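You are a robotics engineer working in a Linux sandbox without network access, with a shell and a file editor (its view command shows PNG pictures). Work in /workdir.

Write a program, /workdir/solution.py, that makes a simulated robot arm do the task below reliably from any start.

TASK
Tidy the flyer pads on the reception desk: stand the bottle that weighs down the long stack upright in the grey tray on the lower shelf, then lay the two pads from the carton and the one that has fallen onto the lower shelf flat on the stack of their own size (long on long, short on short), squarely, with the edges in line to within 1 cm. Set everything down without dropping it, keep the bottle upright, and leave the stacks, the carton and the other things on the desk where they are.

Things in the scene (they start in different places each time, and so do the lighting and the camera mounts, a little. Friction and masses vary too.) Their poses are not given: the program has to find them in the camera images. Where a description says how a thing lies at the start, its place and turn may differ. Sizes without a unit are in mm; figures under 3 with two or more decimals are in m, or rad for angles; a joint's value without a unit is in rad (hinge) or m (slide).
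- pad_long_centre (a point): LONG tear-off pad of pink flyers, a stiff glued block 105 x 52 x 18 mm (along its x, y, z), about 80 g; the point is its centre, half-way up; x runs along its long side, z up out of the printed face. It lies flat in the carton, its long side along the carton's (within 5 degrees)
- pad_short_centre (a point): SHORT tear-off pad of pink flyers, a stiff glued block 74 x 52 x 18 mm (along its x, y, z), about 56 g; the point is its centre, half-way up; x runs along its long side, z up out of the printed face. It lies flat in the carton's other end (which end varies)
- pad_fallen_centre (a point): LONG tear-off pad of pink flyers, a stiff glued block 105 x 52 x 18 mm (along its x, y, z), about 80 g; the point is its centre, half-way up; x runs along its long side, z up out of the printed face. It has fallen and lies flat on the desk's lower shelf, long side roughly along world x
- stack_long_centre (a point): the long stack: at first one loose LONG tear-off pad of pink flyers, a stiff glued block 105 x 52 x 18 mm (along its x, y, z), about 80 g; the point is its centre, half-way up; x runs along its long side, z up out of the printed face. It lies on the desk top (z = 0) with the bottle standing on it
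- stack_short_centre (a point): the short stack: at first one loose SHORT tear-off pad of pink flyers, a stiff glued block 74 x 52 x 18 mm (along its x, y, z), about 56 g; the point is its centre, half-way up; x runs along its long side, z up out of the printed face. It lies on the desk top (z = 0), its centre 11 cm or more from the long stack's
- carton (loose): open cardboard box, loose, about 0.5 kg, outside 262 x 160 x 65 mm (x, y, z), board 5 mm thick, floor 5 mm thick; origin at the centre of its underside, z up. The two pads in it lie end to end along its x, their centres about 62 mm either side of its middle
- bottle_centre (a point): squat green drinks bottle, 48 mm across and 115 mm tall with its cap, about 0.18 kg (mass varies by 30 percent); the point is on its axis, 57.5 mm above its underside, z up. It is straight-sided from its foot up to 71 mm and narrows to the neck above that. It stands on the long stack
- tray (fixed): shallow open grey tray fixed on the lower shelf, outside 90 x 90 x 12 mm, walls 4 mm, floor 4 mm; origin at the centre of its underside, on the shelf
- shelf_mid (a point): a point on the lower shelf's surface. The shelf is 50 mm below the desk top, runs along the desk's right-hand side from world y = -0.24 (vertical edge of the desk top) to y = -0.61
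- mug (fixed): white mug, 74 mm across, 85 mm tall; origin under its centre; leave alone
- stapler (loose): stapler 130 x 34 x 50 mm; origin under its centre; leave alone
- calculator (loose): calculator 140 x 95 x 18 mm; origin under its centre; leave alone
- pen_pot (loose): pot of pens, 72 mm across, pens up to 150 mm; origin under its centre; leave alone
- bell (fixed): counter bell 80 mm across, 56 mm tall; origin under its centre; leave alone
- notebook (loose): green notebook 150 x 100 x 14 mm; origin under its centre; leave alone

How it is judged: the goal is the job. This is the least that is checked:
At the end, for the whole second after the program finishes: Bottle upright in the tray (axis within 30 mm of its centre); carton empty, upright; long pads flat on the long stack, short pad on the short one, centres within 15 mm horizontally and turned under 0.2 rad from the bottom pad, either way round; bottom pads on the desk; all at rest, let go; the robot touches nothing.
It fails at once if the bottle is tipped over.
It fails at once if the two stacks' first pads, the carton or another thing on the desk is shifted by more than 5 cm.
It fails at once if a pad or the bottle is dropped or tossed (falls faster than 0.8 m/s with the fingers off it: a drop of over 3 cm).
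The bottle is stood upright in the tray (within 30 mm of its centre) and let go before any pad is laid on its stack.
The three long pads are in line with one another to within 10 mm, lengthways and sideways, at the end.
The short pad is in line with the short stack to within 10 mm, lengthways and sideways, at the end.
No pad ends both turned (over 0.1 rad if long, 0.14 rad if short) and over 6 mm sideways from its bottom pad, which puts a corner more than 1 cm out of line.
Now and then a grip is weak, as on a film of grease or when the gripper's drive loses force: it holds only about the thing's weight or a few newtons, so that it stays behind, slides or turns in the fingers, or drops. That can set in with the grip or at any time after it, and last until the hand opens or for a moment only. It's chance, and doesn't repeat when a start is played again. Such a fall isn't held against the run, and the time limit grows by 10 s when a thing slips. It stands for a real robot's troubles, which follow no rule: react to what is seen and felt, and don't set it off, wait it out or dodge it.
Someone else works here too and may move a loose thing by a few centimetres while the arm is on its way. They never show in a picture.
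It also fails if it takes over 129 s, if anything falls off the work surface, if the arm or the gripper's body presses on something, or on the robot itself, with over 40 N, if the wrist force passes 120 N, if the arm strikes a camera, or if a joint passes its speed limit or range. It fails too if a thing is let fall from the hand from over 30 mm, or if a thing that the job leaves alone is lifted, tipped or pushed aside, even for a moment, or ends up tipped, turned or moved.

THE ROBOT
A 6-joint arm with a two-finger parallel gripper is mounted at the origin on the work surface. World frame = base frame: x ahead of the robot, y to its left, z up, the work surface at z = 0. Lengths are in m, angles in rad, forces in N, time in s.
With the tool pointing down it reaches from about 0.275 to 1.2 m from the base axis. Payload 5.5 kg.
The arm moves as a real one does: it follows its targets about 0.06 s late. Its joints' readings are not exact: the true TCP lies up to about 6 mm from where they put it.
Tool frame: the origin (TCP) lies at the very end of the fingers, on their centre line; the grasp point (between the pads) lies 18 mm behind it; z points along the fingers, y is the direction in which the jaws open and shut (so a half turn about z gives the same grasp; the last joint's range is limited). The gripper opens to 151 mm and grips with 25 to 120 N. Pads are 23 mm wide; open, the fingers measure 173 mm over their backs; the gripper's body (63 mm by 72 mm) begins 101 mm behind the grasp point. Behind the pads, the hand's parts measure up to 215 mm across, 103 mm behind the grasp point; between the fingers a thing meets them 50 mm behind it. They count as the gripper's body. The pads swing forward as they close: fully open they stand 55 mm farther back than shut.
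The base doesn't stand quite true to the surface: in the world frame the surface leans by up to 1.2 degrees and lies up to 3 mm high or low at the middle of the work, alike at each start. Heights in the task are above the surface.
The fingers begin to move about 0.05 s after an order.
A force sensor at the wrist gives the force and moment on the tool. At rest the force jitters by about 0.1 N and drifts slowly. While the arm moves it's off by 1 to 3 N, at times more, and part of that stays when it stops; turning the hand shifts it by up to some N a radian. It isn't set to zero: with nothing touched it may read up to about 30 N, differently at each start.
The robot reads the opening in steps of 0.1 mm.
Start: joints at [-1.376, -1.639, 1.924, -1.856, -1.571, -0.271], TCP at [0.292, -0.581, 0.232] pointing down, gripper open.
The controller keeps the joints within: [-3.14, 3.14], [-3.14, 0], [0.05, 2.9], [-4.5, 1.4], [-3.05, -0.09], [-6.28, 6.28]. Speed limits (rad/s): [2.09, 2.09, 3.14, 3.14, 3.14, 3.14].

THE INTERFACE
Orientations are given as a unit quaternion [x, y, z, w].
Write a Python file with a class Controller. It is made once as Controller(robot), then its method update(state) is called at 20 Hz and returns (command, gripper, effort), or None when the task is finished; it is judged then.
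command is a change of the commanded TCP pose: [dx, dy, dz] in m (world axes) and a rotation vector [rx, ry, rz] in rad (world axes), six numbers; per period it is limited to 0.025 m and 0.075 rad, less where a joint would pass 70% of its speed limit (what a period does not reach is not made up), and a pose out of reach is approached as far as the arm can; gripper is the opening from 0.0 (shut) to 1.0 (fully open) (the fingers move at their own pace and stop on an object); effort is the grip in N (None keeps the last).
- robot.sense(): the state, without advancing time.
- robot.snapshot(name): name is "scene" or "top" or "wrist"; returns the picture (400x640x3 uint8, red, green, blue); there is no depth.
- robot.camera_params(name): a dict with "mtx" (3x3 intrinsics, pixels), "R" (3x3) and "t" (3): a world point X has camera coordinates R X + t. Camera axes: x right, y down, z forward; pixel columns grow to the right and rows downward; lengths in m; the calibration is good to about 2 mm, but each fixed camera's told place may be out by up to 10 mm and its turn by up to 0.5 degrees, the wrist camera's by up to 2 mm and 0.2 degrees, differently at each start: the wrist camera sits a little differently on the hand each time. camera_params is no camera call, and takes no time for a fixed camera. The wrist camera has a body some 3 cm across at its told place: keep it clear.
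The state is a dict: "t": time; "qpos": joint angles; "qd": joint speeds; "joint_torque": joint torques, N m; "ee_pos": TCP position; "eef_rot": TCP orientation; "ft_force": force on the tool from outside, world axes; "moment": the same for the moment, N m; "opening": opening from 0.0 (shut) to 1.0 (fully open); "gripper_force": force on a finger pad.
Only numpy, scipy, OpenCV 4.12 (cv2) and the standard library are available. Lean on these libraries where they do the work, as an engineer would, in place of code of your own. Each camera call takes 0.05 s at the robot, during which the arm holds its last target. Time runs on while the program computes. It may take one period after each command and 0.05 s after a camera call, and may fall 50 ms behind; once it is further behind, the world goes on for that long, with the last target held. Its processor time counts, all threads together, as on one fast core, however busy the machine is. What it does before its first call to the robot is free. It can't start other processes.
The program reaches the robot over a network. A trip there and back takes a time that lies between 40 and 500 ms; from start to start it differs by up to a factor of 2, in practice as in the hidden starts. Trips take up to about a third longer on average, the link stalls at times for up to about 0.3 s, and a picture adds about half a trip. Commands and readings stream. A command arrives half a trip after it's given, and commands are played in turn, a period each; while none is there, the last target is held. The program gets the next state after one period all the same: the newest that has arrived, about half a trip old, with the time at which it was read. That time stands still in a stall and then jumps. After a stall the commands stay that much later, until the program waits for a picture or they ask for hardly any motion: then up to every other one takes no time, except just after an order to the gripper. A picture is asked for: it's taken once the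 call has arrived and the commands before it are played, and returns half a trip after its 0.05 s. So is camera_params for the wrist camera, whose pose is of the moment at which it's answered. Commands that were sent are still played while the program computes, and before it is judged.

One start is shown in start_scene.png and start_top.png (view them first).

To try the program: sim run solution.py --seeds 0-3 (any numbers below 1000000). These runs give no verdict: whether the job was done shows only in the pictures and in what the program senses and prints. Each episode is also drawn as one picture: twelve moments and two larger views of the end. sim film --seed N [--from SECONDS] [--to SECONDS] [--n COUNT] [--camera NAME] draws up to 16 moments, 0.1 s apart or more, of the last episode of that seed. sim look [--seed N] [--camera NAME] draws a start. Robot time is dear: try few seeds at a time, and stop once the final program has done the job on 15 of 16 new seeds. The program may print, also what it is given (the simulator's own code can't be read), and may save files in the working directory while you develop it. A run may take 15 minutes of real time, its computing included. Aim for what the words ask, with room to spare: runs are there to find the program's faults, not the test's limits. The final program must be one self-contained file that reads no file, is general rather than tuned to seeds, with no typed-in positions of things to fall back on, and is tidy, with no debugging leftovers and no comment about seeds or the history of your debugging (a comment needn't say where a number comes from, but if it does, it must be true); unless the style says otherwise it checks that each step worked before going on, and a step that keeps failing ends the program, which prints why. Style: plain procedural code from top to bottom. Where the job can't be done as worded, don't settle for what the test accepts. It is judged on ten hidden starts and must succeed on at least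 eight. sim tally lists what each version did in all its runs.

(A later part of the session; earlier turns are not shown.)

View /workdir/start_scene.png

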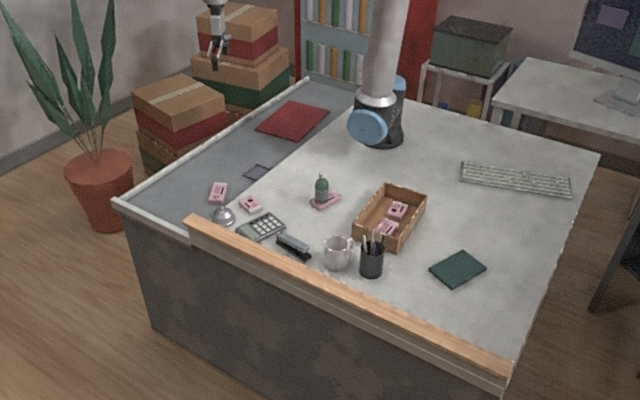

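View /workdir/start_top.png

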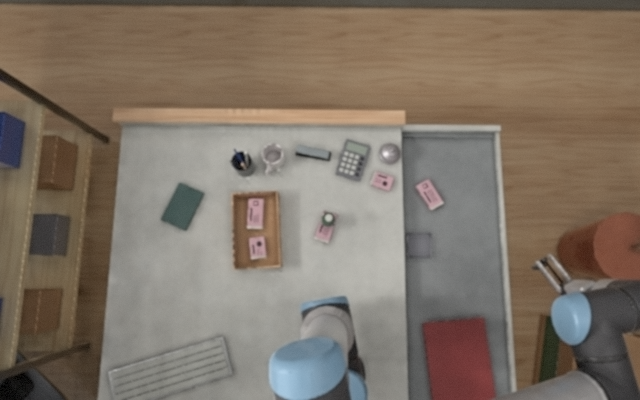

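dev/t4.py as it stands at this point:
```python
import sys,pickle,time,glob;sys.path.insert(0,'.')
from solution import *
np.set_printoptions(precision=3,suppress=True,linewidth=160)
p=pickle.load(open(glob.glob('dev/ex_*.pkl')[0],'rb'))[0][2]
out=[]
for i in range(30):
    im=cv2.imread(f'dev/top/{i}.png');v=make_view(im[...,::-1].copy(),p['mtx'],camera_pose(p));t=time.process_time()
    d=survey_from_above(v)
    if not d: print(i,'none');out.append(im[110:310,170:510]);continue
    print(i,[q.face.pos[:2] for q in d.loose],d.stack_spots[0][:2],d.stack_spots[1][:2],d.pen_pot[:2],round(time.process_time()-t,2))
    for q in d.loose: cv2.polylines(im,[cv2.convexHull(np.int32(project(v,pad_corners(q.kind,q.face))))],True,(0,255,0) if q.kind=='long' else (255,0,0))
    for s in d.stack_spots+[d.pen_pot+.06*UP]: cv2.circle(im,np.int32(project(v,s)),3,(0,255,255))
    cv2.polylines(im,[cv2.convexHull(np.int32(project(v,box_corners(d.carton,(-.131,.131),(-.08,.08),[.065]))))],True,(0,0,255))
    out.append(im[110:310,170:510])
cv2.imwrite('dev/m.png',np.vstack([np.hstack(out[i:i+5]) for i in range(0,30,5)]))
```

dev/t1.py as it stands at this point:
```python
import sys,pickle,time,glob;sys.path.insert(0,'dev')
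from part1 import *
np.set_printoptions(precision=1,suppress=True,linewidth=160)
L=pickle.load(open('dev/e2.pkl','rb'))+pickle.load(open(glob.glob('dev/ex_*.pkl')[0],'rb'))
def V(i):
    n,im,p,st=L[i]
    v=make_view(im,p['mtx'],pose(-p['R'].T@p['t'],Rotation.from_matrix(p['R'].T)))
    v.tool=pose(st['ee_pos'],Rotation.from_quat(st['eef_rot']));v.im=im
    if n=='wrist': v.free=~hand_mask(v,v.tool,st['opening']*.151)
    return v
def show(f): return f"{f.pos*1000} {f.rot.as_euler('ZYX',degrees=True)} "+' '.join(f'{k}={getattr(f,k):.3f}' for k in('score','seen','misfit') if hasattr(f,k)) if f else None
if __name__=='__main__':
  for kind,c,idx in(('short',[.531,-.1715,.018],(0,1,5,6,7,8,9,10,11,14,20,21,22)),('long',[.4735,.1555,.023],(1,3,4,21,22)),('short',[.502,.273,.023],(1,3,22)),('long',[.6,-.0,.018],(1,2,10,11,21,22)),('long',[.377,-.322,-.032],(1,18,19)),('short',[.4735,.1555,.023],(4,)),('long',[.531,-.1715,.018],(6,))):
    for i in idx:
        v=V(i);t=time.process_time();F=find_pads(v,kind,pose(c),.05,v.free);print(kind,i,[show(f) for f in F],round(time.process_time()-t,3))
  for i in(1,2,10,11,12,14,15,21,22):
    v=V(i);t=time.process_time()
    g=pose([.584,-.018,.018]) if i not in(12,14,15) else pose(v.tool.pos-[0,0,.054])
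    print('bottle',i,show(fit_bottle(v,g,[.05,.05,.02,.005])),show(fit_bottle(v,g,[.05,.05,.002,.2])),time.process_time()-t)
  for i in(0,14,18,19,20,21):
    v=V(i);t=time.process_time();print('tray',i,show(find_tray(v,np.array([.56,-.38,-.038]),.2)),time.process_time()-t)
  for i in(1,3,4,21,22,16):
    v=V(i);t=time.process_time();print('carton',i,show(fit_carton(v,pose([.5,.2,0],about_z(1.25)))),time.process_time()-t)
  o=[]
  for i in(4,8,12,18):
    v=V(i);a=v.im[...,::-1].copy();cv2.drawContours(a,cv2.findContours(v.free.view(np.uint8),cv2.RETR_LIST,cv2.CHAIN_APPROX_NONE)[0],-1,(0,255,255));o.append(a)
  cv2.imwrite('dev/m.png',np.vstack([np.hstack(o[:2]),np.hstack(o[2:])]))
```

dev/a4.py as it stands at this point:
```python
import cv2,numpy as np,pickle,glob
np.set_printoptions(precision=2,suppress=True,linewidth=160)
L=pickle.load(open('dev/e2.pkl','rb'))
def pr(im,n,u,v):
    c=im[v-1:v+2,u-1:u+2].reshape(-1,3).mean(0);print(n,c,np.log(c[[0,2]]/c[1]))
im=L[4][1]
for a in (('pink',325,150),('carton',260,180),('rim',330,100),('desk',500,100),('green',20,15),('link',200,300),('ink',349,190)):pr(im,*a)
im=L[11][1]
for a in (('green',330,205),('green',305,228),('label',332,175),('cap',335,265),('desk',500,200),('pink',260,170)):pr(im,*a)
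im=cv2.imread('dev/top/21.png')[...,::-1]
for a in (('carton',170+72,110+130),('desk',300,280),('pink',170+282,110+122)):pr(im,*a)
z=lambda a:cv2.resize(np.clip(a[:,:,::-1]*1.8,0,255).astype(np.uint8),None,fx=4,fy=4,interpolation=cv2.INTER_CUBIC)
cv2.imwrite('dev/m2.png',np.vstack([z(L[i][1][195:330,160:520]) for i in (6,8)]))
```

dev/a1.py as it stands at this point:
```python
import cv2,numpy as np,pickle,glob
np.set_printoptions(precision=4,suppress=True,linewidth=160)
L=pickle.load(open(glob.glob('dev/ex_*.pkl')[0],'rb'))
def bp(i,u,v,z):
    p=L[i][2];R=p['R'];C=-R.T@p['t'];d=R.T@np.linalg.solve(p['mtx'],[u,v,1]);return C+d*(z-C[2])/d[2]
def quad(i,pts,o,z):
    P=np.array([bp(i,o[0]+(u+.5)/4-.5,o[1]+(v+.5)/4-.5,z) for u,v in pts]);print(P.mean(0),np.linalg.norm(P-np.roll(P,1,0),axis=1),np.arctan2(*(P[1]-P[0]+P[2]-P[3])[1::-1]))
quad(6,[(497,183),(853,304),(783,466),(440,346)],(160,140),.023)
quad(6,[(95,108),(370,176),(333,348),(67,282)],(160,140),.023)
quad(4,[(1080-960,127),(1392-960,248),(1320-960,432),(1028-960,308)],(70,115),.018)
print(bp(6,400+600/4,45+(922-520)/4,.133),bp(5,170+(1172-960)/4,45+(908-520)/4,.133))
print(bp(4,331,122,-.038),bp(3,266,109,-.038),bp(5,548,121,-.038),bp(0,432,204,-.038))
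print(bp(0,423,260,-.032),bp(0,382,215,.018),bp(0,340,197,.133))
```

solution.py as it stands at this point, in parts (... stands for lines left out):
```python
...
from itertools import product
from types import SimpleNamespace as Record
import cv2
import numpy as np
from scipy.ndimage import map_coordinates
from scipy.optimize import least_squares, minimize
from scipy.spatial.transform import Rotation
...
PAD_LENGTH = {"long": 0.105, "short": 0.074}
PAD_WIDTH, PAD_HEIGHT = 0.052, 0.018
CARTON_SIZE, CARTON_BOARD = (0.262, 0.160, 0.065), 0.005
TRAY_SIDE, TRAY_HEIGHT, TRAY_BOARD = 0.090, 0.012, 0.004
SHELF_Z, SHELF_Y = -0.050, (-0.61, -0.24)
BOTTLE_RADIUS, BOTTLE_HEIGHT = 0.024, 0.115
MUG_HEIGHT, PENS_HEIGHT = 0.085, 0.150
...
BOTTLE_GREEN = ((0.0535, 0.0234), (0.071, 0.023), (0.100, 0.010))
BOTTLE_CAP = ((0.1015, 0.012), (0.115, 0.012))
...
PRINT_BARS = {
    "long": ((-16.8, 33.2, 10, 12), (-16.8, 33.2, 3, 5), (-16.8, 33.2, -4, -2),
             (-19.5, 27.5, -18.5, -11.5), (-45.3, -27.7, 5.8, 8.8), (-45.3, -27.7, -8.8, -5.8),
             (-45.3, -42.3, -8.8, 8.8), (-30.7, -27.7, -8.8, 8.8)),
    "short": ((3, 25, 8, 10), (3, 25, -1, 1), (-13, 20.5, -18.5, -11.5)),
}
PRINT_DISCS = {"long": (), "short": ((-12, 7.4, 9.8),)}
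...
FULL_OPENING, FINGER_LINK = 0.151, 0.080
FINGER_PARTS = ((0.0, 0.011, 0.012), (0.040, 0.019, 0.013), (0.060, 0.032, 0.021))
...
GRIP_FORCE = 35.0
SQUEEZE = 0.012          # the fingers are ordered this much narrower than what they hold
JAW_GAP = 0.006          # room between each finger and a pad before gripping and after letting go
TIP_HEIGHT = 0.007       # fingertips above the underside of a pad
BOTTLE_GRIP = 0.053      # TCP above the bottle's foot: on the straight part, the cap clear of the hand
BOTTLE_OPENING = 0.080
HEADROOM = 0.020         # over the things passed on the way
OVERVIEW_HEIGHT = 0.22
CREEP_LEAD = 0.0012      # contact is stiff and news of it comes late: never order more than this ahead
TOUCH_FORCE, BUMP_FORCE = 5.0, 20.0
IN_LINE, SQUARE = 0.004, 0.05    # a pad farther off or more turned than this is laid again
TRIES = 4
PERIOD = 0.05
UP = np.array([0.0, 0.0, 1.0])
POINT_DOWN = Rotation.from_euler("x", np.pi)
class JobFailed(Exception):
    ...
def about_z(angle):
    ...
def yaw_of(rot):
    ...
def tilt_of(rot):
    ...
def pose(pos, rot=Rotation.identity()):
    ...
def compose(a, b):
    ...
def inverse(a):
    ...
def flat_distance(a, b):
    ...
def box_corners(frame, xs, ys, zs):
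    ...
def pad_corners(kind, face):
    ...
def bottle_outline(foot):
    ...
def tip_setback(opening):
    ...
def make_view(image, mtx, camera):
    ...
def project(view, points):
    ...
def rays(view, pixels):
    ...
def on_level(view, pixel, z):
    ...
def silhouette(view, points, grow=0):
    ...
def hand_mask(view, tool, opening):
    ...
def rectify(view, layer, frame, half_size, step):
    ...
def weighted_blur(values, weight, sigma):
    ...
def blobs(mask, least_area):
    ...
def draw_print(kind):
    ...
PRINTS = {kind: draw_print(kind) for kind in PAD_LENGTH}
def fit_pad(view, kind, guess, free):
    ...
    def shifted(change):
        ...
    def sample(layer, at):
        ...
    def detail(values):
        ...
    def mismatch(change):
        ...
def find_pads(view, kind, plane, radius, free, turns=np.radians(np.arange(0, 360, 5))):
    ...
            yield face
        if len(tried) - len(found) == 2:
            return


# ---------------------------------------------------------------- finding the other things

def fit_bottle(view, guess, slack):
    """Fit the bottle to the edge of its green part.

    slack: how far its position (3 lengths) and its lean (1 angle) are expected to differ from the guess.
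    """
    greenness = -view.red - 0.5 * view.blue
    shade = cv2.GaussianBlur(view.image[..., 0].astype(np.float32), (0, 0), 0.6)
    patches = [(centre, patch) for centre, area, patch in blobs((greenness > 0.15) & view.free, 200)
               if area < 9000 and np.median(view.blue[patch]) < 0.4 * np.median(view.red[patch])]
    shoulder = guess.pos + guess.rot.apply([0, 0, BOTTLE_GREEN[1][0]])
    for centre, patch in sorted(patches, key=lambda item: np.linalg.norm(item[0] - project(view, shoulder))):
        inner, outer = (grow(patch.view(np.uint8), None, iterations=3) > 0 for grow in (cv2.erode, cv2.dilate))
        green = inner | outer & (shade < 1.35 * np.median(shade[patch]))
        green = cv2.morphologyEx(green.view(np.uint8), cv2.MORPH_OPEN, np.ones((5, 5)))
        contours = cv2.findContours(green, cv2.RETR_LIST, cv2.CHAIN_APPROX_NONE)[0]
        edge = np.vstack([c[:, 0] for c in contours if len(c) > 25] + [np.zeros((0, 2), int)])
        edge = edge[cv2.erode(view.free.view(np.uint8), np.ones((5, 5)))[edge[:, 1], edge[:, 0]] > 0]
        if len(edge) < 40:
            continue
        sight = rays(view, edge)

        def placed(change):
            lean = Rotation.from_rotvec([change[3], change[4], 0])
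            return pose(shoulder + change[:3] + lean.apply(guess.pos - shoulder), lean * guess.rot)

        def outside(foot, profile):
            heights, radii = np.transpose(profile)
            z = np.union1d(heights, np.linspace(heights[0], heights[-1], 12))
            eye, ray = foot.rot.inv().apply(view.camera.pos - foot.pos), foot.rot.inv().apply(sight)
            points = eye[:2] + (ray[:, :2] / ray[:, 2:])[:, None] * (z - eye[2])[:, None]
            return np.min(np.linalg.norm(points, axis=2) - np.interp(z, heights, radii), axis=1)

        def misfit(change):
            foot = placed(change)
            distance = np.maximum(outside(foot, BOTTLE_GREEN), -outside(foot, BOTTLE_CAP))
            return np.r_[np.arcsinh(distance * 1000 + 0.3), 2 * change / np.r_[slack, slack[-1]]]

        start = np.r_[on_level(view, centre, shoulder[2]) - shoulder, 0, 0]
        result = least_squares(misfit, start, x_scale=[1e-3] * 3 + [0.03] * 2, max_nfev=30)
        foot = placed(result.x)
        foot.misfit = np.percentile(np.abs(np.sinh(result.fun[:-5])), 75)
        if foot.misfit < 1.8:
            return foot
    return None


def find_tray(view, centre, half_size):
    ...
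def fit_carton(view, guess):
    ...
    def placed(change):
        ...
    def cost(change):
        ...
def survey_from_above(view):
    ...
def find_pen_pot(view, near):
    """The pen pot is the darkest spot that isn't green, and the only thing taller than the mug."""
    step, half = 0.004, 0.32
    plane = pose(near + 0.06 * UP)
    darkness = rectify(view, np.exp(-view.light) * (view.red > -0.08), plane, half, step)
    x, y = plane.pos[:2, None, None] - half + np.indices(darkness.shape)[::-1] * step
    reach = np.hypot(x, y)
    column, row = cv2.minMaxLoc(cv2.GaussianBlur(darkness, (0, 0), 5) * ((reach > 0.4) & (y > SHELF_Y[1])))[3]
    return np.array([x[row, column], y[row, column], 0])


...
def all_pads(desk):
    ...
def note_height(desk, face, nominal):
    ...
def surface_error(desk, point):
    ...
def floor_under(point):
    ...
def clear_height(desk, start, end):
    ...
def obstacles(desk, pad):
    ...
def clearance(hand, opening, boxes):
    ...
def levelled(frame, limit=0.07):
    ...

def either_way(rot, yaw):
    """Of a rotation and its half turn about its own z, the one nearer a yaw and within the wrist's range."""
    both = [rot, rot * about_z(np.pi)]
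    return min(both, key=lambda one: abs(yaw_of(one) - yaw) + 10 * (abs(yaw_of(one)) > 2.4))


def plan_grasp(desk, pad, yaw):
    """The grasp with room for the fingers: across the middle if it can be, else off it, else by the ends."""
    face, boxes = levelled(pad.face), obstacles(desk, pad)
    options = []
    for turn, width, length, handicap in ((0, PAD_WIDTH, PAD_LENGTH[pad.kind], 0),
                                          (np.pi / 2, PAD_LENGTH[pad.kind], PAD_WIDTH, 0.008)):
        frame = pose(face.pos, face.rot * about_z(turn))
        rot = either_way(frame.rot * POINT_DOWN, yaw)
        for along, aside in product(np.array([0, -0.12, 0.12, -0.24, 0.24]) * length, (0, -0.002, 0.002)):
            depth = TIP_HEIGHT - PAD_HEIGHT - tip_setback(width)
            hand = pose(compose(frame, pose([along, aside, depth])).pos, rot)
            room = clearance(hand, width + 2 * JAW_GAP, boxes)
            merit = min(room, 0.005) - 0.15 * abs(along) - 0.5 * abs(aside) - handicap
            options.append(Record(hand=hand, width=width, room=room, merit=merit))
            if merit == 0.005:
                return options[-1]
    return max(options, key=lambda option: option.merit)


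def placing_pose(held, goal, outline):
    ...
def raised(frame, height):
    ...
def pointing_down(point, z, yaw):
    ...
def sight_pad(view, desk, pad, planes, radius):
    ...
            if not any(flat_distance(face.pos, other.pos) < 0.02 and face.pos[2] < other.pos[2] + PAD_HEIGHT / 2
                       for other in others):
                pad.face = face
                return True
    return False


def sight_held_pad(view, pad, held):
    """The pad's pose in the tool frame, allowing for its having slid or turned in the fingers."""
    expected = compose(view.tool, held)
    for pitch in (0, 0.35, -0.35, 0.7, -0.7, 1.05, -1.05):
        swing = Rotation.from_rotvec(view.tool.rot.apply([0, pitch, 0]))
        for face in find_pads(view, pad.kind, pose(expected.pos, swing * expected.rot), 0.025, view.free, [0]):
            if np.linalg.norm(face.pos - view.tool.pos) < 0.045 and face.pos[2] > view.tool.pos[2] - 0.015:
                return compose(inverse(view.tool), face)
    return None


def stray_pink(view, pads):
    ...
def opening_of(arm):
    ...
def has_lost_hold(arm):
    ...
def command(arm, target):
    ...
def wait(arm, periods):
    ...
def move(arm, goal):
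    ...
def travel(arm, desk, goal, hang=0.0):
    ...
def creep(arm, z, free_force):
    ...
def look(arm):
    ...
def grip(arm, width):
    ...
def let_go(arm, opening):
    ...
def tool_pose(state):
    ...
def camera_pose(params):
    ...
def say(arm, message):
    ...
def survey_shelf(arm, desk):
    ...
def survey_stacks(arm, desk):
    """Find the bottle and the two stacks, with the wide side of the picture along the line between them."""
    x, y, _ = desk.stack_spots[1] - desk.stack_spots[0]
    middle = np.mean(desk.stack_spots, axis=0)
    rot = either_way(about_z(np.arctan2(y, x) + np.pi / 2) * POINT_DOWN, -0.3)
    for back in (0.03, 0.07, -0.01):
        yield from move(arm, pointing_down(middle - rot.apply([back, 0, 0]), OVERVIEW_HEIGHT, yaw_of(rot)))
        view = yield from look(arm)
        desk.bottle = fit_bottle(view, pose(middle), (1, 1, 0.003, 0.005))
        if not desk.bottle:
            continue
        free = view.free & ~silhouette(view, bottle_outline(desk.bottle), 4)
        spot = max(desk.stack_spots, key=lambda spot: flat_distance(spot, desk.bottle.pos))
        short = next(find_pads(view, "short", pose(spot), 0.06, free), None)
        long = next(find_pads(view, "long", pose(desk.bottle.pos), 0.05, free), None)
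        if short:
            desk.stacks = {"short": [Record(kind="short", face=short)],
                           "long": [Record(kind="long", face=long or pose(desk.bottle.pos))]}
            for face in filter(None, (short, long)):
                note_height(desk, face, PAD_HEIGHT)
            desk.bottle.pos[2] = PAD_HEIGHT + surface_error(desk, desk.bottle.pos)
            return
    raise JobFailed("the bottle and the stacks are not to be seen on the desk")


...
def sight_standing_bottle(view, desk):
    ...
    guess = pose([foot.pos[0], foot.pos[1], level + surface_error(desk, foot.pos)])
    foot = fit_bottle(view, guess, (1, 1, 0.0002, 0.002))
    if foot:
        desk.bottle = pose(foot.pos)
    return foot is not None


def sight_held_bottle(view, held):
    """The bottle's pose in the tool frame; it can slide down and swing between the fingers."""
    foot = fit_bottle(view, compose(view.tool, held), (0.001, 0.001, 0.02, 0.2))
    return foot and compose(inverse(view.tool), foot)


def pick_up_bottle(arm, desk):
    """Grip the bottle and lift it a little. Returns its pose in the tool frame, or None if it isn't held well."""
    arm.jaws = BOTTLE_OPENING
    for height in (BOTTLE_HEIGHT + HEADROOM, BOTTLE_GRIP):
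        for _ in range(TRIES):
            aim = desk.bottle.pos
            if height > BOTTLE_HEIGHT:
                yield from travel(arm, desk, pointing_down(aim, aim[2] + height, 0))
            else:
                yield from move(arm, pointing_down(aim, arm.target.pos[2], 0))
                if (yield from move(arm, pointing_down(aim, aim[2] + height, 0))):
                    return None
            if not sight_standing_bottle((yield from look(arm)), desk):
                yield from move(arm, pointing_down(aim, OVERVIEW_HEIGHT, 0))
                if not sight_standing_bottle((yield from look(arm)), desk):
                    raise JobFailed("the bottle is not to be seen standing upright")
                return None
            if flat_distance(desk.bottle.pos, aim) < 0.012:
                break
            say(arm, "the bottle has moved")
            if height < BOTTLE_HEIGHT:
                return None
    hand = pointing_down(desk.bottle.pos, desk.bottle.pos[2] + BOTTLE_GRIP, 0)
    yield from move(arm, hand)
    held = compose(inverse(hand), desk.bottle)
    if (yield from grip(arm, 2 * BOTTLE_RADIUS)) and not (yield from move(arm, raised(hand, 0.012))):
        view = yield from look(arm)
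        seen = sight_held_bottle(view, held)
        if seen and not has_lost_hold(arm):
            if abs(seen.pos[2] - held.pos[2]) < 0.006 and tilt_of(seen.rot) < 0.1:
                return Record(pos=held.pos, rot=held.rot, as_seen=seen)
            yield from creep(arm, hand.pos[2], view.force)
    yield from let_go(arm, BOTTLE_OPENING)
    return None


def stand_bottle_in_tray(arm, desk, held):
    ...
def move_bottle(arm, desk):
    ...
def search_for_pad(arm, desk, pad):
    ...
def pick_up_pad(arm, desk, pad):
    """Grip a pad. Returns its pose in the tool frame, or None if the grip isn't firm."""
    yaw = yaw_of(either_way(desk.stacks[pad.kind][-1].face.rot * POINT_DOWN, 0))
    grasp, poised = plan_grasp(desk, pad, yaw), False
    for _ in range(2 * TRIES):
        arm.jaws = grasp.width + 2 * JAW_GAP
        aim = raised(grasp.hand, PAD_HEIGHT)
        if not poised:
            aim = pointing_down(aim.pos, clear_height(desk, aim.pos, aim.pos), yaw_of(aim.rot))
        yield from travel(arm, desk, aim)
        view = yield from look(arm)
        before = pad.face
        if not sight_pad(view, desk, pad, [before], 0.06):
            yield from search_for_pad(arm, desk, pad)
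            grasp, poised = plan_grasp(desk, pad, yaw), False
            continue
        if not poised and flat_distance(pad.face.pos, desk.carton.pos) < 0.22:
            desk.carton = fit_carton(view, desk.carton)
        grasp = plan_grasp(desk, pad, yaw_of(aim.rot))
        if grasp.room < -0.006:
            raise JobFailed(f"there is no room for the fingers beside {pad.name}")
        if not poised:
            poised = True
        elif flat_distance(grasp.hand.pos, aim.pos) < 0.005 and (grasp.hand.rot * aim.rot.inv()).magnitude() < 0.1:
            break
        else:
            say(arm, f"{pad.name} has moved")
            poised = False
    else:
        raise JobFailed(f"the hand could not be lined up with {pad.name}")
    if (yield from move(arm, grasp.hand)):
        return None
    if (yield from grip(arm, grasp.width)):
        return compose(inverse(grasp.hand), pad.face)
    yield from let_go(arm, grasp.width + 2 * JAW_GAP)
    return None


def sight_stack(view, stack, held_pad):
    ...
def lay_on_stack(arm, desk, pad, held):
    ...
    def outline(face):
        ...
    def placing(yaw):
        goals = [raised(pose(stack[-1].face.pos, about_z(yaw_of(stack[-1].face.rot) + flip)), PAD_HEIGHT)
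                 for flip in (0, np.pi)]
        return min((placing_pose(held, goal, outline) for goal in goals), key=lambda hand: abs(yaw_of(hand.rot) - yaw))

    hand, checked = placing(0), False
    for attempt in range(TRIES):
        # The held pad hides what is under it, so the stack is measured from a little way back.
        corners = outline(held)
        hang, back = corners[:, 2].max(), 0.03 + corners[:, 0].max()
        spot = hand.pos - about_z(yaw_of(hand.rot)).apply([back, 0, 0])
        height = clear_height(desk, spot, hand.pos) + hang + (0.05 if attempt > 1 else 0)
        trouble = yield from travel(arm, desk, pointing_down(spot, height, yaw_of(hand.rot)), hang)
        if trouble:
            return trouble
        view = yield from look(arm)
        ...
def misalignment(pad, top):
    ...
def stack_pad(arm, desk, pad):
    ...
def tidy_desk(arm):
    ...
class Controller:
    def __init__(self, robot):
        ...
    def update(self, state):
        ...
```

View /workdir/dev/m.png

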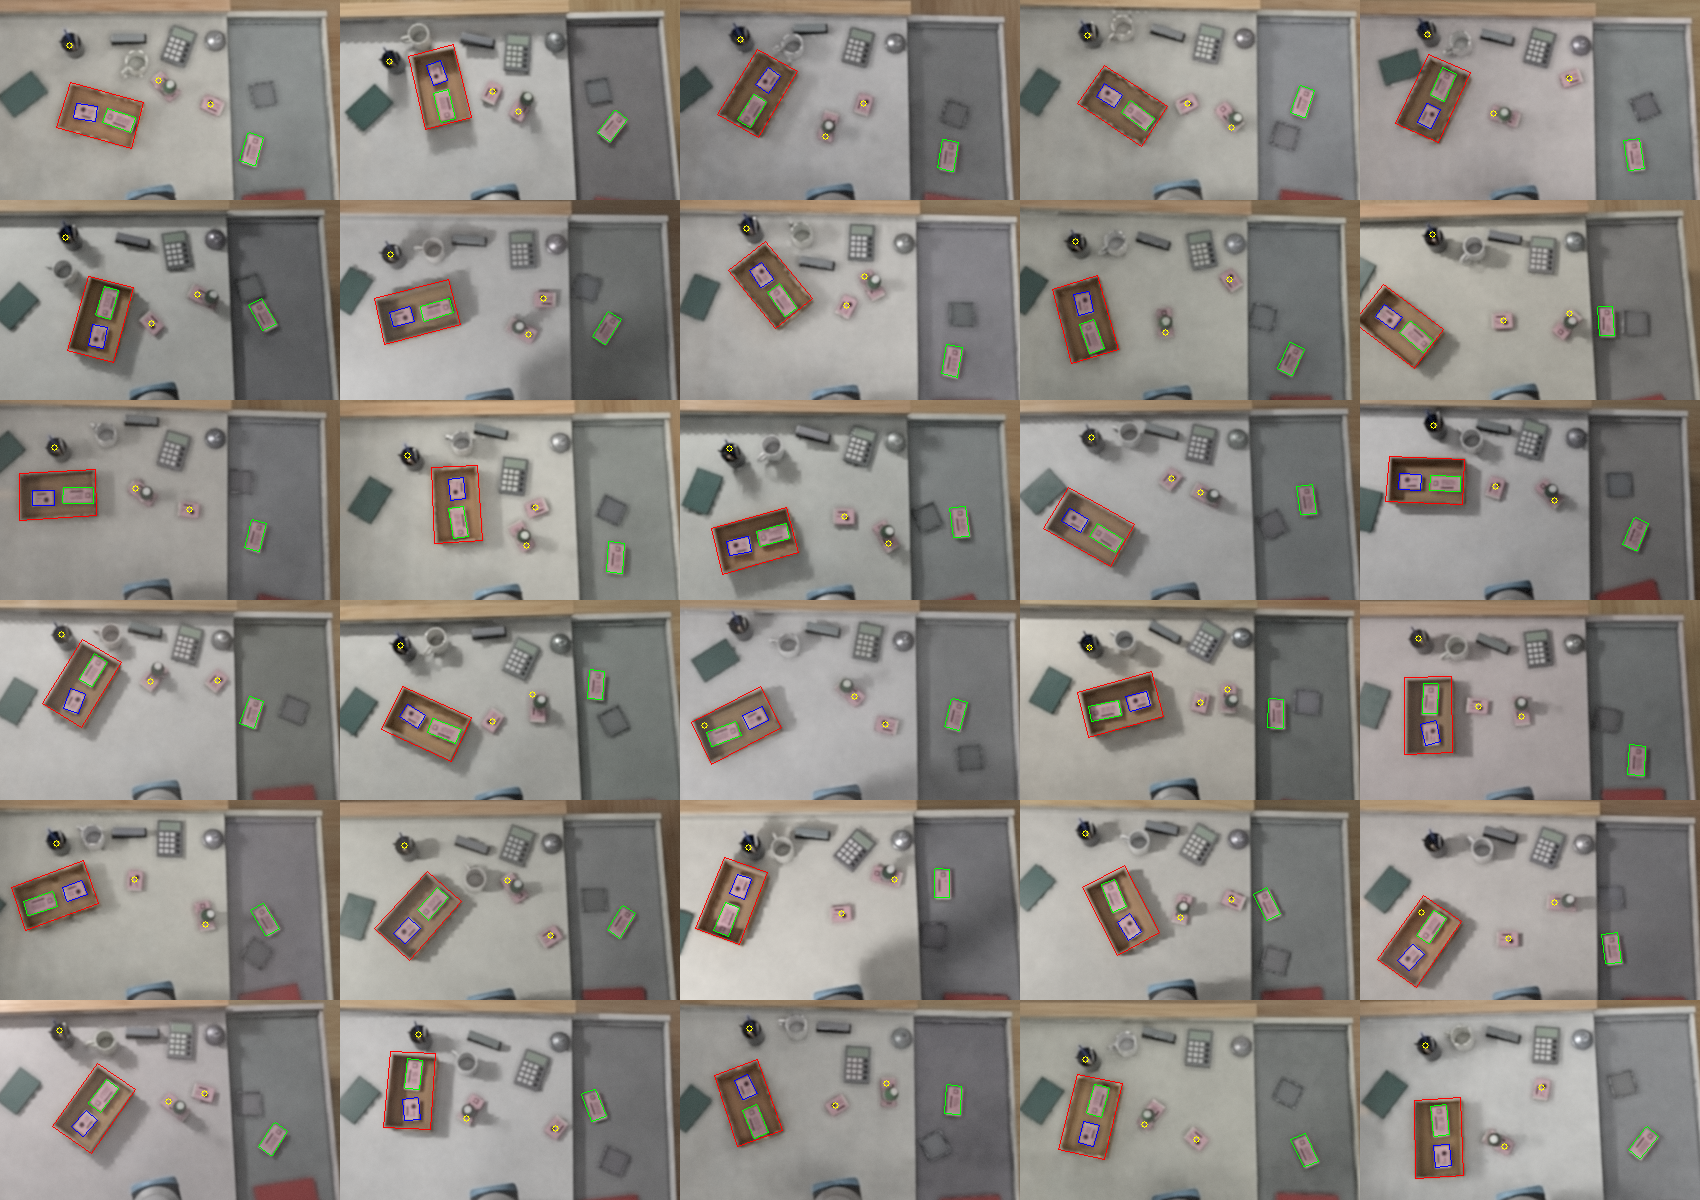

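```bash
cd /workdir; python3 - <<'E'
s=open('solution.py').read()
s=s.replace("(view.red > -0.08), plane","(np.abs(view.red) < 0.09), plane").replace("step, half = 0.004, 0.32","step, half = 0.004, 0.42").replace("darkest spot that isn't green","darkest spot that is neither green nor brown")
open('solution.py','w').write(s)
E
python3 dev/t4.py | awk '{print $1,$(NF-2),$(NF-1)}' | tr '\n' ' '
cat > dev/wrap.py <<'E'
import pickle,time,numpy as np,traceback,os
np.set_printoptions(precision=1,suppress=True,linewidth=200)
G={'__name__':'sol'}
exec(compile(open('/workdir/solution.py').read(),'solution.py','exec'),G)
S={}
def show(f):
    if f is None or f is False or f is True: return str(f)
    if not hasattr(f,'pos'): return str(f)
    return f"{f.pos*1000} {f.rot.as_euler('ZYX',degrees=True)} "+' '.join(f'{k}={getattr(f,k):.3f}' for k in('score','seen','misfit') if hasattr(f,k))
def P(*a): print(f"   [{S['arm'].state['t']:.1f}]",*a)
def tap(n,fmt=show):
    f=G[n]
    def w(*a,**k):
        r=f(*a,**k);P(n,a[1] if n=='fit_pad' else '',fmt(r));return r
    G[n]=w
for n in('fit_pad','fit_bottle','find_tray','sight_held_pad','sight_held_bottle'): tap(n)
tap('plan_grasp',lambda g:f'room {g.room*1000:.1f} w {g.width} merit {g.merit*1000:.1f}')
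_look=G['look']
def look(arm):
    t=arm.target
    v=yield from _look(arm)
    P('LOOK',S['n'],show(v.tool),'drift',(v.tool.pos-t.pos)*1000,'open',round(arm.state['opening']*151,1),round(arm.state['gripper_force']))
    with open(S['file'],'ab') as f: pickle.dump((v.image,v.mtx,v.camera.pos,v.camera.rot.as_quat(),arm.state),f)
    S['n']+=1
    return v
G['look']=look
_creep=G['creep']
def creep(arm,z,f):
    r=yield from _creep(arm,z,f)
    P('creep',r,'z-goal',round((arm.state['ee_pos'][2]-z)*1000,1),arm.state['ft_force']-f);return r
G['creep']=creep
if os.path.exists('/workdir/dev/hook.py'): exec(open('/workdir/dev/hook.py').read())
class Controller(G['Controller']):
    def __init__(s,r):
        super().__init__(r);S['arm']=s.arm;S['n']=0
        m=r.camera_params('top')['mtx'];S['file']=f"/workdir/dev/log_{m[0][0]:.2f}.pkl";open(S['file'],'wb').close();print(S['file']);s.weak=False
    def update(s,st):
        if s.arm.hold and (st['gripper_force']<20)!=s.weak:
            s.weak=not s.weak;P('GRIPFORCE',st['gripper_force'],st['opening']*151)
        r=super().update(st)
        if r is None: print(s.arm.mtx[:2].ravel(),show(s.arm.camera))
        return r
E
sim run dev/wrap.py --seeds 0
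```

```text
0 [0.752 0.329] 1 [0.691 0.395] 2 [0.774 0.368] 3 [0.785 0.333] 4 [0.782 0.334] 5 0.34 ] 6 0.39 ] 7 [0.81 0.336] 8 [0.764 0.379] 9 [0.788 0.315] 10 [0.739 0.377] 11 [0.716 0.331] 12 [0.724 0.396] 13 [0.772 0.323] 14 [0.829 0.318] 15 [0.786 0.356] 16 [0.754 0.359] 17 0.37 ] 18 [0.74 0.325] 19 [0.77 0.366] 20 [0.756 0.372] 21 [0.745 0.344] 22 0.33 ] 23 [0.793 0.345] 24 [0.758 0.315] 25 [0.8 0.363] 26 [0.789 0.296] 27 [0.816 0.326] 28 0.34 ] 29 [0.748 0.339] seed 0: ran (23.42 s, 1.26 s of it while the program computed)
  peaks (forces smoothed over 0.04 s; joint_speed as a share of its limit): {'wrist_N': 13.06, 'joint_speed': 0.39}
  printed:
    /workdir/dev/log_406.81.pkl
       [2.6] LOOK 0 [ 460. -375.  220.] [-90.  -0. 180.]  drift [ 0.  0. -0.] open 151.0 0
       [2.6] fit_pad long [ 373.8 -313.6  -41. ] [161.9  -1.2  -2.1] score=0.966 seen=1.000
       [2.6] find_tray  [ 572.9 -373.7  -38. ] [6. 0. 0.] score=0.064
       [5.1] LOOK 1 [553.5 -65.6 220. ] [ -25.6   -0.  -180. ]  drift [-0. -0.  0.] open 151.0 0
       [5.1] fit_bottle  [585.4 -17.6  16.1] [-0. -0.  0.] misfit=0.599
       [5.1] fit_pad short [ 525.2 -171.6    8.4] [-114.7   -0.4   -1.3] score=0.989 seen=1.000
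       [5.1] fit_pad long [596.9  -4.5  14.5] [41.1  0.   0. ] score=0.976 seen=0.389
       [6.7] LOOK 2 [585.4 -17.6 147.7] [  -0.    0. -180.]  drift [ 0. -0. -0.] open 80.0 0
       [6.7] fit_bottle  [584.2 -17.5  11.8] [-0.  -0.8  0.3] misfit=0.373
       [6.7] fit_bottle  [583.5 -17.9  12.8] [-0. -0.  0.] misfit=0.433
       [8.2] LOOK 3 [583.5 -17.9  65.8] [ -0.  -0. 180.]  drift [ 0. -0.  0.] open 80.0 0
       [8.2] fit_bottle  [584.9 -17.5  14.8] [-0.  -0.5  0.5] misfit=0.362
       [8.2] fit_bottle  [583.5 -18.3  12.8] [-0. -0.  0.] misfit=0.513
       [10.1] LOOK 4 [583.3 -18.2  77.6] [  -0.    0. -180.]  drift [-0.2  0.1 -0.2] open 45.9 36
       [10.1] fit_bottle  [584.  -17.6  24.5] [-0.  -0.5  0.3] misfit=0.280
       [10.1] sight_held_bottle  [ 0.7 -0.6 53.2] [   0.     0.6 -179.7] 
       [14.3] LOOK 5 [ 538.  -373.6   37.3] [   0.   -0. -180.]  drift [ 0.   0.1 -0. ] open 45.9 36
       [14.3] fit_bottle  [ 539.9 -372.9  -14.5] [-0.  -0.9  0.3] misfit=0.505
       [14.3] sight_held_bottle  [ 1.9 -0.7 51.8] [   0.     0.9 -179.7] 
       [14.3] find_tray  [ 576.5 -364.3  -47.7] [6. 0. 0.] score=0.045
       [17.3] creep touch z-goal 14.3 [-0.3  0.9  6.2]
       [19.3] LOOK 6 [ 576.6 -364.4   85.2] [ -0.  -0. 180.]  drift [ 0.1 -0.1  0.2] open 80.0 0
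       [19.3] fit_bottle  [ 584.1 -360.6  -23.7] [0.  0.5 1.2] misfit=1.030
       [19.3] fit_bottle  None
       [20.2] LOOK 7 [ 576.7 -364.5   85. ] [   0.    0. -180.]  drift [ 0.  0. -0.] open 80.0 0
       [20.2] fit_bottle  [ 583.9 -360.8  -23.8] [0.  0.6 1.1] misfit=1.012
       [20.2] fit_bottle  None
       [21.8] LOOK 8 [ 576.7 -364.5  220. ] [ -0.  -0. 180.]  drift [-0. -0.  0.] open 80.0 0
       [21.8] fit_bottle  [ 588.5 -358.9    4.9] [-0.  -0.2  2. ] misfit=1.354
       [21.8] fit_bottle  None
      21.8 s  stopped: the bottle is not to be seen standing upright
    [387.5   0.  316.8   0.  387.5 202.7] [  95.3  -10.2 -223. ] [ 90.    0.  -20.5] 
seed 0 drawn, picture: /workdir/pics/film_4_0.png
1 run
```

```bash
cd /workdir; cat > dev/sh.py <<'E'
import sys,pickle,cv2,numpy as np
def load(fn):
    L=[]
    with open(fn,'rb') as f:
        while True:
            try:L.append(pickle.load(f))
            except EOFError:return L
if __name__=='__main__':
    L=load(f'dev/log_{sys.argv[1]}.pkl');idx=[int(a) for a in sys.argv[2:]] or range(len(L))
    im=[cv2.putText(L[i][0][...,::-1].copy(),str(i),(5,25),0,.9,(0,255,255),2) for i in idx]
    n=2 if len(im)<=4 else 3 if len(im)<=12 else 5
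    while len(im)%n: im.append(im[0]*0)
    m=np.vstack([np.hstack(im[i:i+n]) for i in range(0,len(im),n)])
    if n==5: m=cv2.resize(m,None,fx=.5,fy=.5,interpolation=cv2.INTER_AREA)
    cv2.imwrite('dev/m.png',m)
E
python3 dev/sh.py 406.81 0 1 5 6
```

View /workdir/dev/m.png

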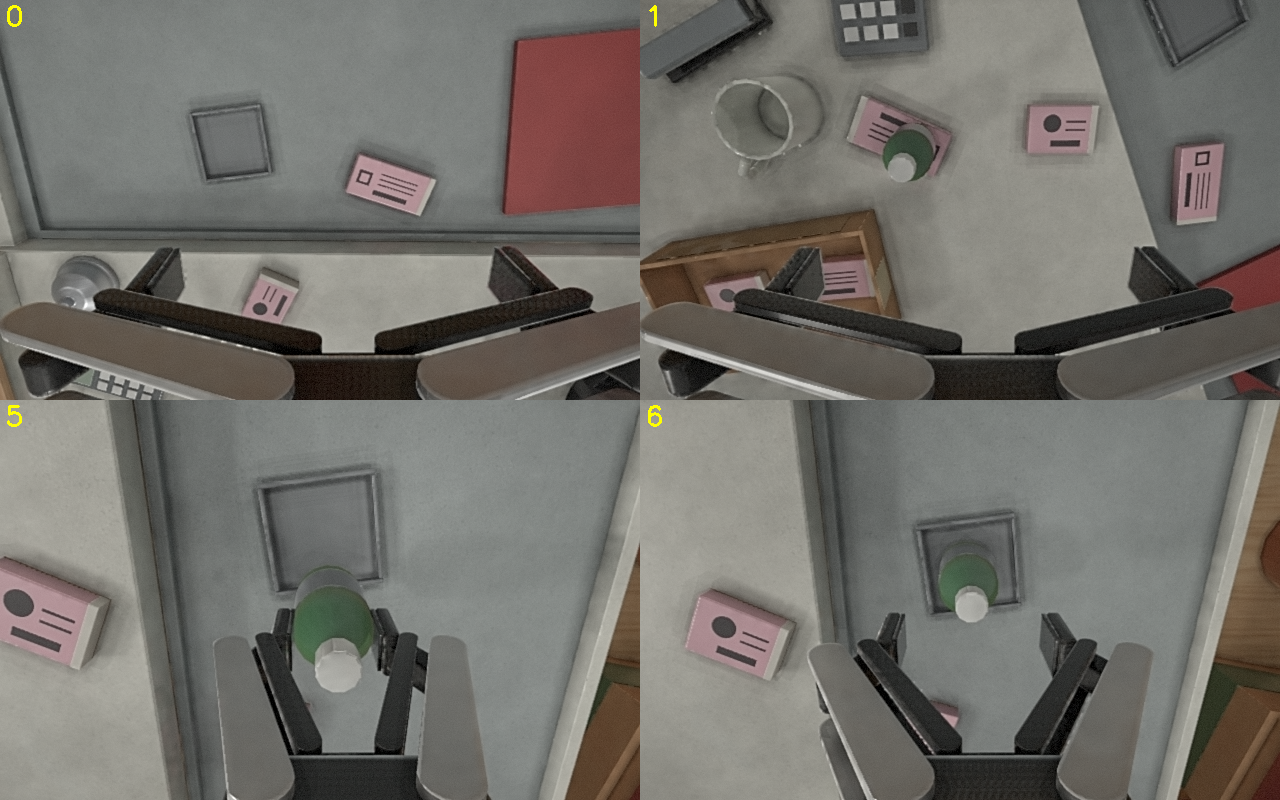

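```bash
cd /workdir; python3 - <<'E'
s=open('solution.py').read()
def rep(a,b):
    global s
    assert s.count(a)==1,a
    s=s.replace(a,b)
a=s.index("        inner, outer = (grow(");b=s.index("        if len(edge) < 40:")
s=s[:a]+"        edge = sharp_edge(view, patch)\n"+s[b:]
rep("    shade = cv2.GaussianBlur(view.image[..., 0].astype(np.float32), (0, 0), 0.6)\n","")
rep("def fit_bottle(",'''def sharp_edge(view, patch):
    """The edge pixels of a roughly known patch: half-way between the colours just inside and just outside."""
    x, y, width, height = cv2.boundingRect(cv2.dilate(patch.view(np.uint8), None, iterations=8))
    window = np.s_[y:y + height, x:x + width]
    colour, patch = view.image[window].astype(np.float32), patch[window].astype(np.uint8)
    core, near, far = cv2.erode(patch, None), *(cv2.dilate(patch, None, iterations=n) for n in (4, 6))
    inside, outside = (weighted_blur(colour, np.dstack([zone] * 3).astype(np.float32), 4) for zone in (core, far - near))
    alike = np.sum((colour - (inside + outside) / 2) * (inside - outside), axis=2) > 0
    patch = cv2.morphologyEx(core | near & alike, cv2.MORPH_OPEN, np.ones((5, 5)))
    contours = cv2.findContours(patch, cv2.RETR_LIST, cv2.CHAIN_APPROX_NONE, offset=(x, y))[0]
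    edge = np.vstack([contour[:, 0] for contour in contours if len(contour) > 25] + [np.zeros((0, 2), int)])
    return edge[cv2.erode(view.free.view(np.uint8), np.ones((5, 5)))[edge[:, 1], edge[:, 0]] > 0]


def fit_bottle(''')
open('solution.py','w').write(s)
E
cat > dev/lib.py <<'E'
import sys,pickle,time,glob;sys.path[:0]=['.','dev']
from solution import *
import solution
from sh import load
np.set_printoptions(precision=1,suppress=True,linewidth=180)
def show(f): return f"{f.pos*1000} {f.rot.as_euler('ZYX',degrees=True)} "+' '.join(f'{k}={getattr(f,k):.3f}' for k in('score','seen','misfit') if hasattr(f,k)) if f else None
def VL(l,K=None):
    v=make_view(l[0],l[1] if K is None else K,pose(l[2],Rotation.from_quat(l[3])));v.tool=tool_pose(l[4]);v.free=~hand_mask(v,v.tool,l[4]['opening']*.151);return v
E
cat > dev/t5.py <<'E'
from lib import *
L=load('dev/log_406.81.pkl');o=[]
for i in range(1,9):
    v=VL(L[i]);g=pose([.584,-.018,.015]) if i<4 else pose(v.tool.pos-[0,0,.053]) if i<6 else pose([.5765,-.3645,-.053])
    print(i,show(fit_bottle(v,g,(1,1,.05,.1))),show(fit_bottle(v,g,(1,1,.0002,.002))))
    c,a,p=min(blobs((-v.red-.5*v.blue>.15)&v.free,200),key=lambda b:np.linalg.norm(b[0]-project(v,g.pos+.07*UP)))
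    a=cv2.resize(v.image[...,::-1],None,fx=4,fy=4,interpolation=cv2.INTER_CUBIC)
    for q in sharp_edge(v,p):cv2.circle(a,tuple(map(int,q*4+2)),1,(0,0,255))
    o.append(cv2.getRectSubPix(a,(400,440),tuple(c*4)))
cv2.imwrite('dev/m.png',np.vstack([np.hstack(o[:4]),np.hstack(o[4:])]))
E2=pickle.load(open('dev/e2.pkl','rb'))+pickle.load(open(glob.glob('dev/ex_*.pkl')[0],'rb'))
for f,cx,cy in((387.45,316.8,202.7),(384.2,319.5,199.5),(384.2,316.8,202.7),(384.2,319.5,202.7)):
    P=[]
    for i in(0,1,5,6,7,10,11,14,20,21,22):
        n,im,p,st=E2[i];c=camera_pose(p);v=VL((im,None,c.pos,c.rot.as_quat(),st),np.array([[f,0,cx],[0,f,cy],[0,0,1]]))
        r=next(find_pads(v,'short',pose([.53,-.171,.016]),.03,v.free));P.append(np.r_[r.pos*1000,r.rot.as_euler('ZYX',degrees=True)[1:]])
    P=np.array(P);print(f,cx,cy,P.mean(0),P.std(0),P[:,2])
E
python3 dev/t5.py
```

View /workdir/dev/m.png

```text
1 [586.  -17.6  14.7] [ 0.  -0.6 -0.4] misfit=0.619 [585.2 -17.2  15. ] [ 0. -0. -0.] misfit=0.615
2 [585.5 -16.5  16.9] [-0.  -0.8  0.9] misfit=0.411 [584.  -17.7  15. ] [-0. -0.  0.] misfit=0.626
3 [585.6 -16.8  18. ] [-0.  -0.3  0.9] misfit=0.548 [584.1 -18.1  15.1] [-0. -0.  0.] misfit=0.734
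4 [585.  -16.8  28.3] [-0.  -0.2  0.7] misfit=0.529 [583.2 -18.   24.7] [-0. -0.  0.] misfit=0.701
5 [ 538.7 -372.7  -13. ] [-0.  -0.   0.4] misfit=0.547 [ 537.7 -373.4  -15.7] [-0. -0.  0.] misfit=0.637
6 [ 577.9 -360.8  -41.6] [0.  0.8 1.5] misfit=1.014 [ 575.7 -363.3  -53. ] [0. 0. 0.] misfit=1.415
7 [ 579.  -361.   -41.3] [0.  0.2 1.4] misfit=0.990 [ 576.1 -363.4  -53. ] [-0. -0.  0.] misfit=1.324
8 [ 580.  -359.5  -27.9] [0.  0.2 1.9] misfit=1.310 None
387.45 316.8 202.7 [ 528.  -171.5   12.9    0.1   -0.5] [2.8 1.6 2.  0.6 1. ] [15.1  9.7 12.6 14.5 14.5 11.3 13.8 15.7 14.  10.6 10.1]
384.2 319.5 199.5 [ 527.9 -169.3   17.     0.3   -0.6] [4.1 1.6 1.4 0.6 1.3] [18.7 14.6 16.9 17.6 17.2 15.5 17.2 19.2 18.1 15.8 15.6]
384.2 316.8 202.7 [ 528.6 -171.8   15.4    0.1   -0.6] [2.5 1.7 1.7 0.6 1. ] [17.5 12.7 15.6 16.7 16.4 13.7 15.6 18.  16.7 13.8 13.2]
384.2 319.5 202.7 [ 529.4 -170.2   15.5    0.2   -0.5] [2.8 2.4 1.5 0.6 1.1] [17.1 13.  15.8 16.8 16.4 13.8 15.7 17.7 16.4 14.2 13.5]
```

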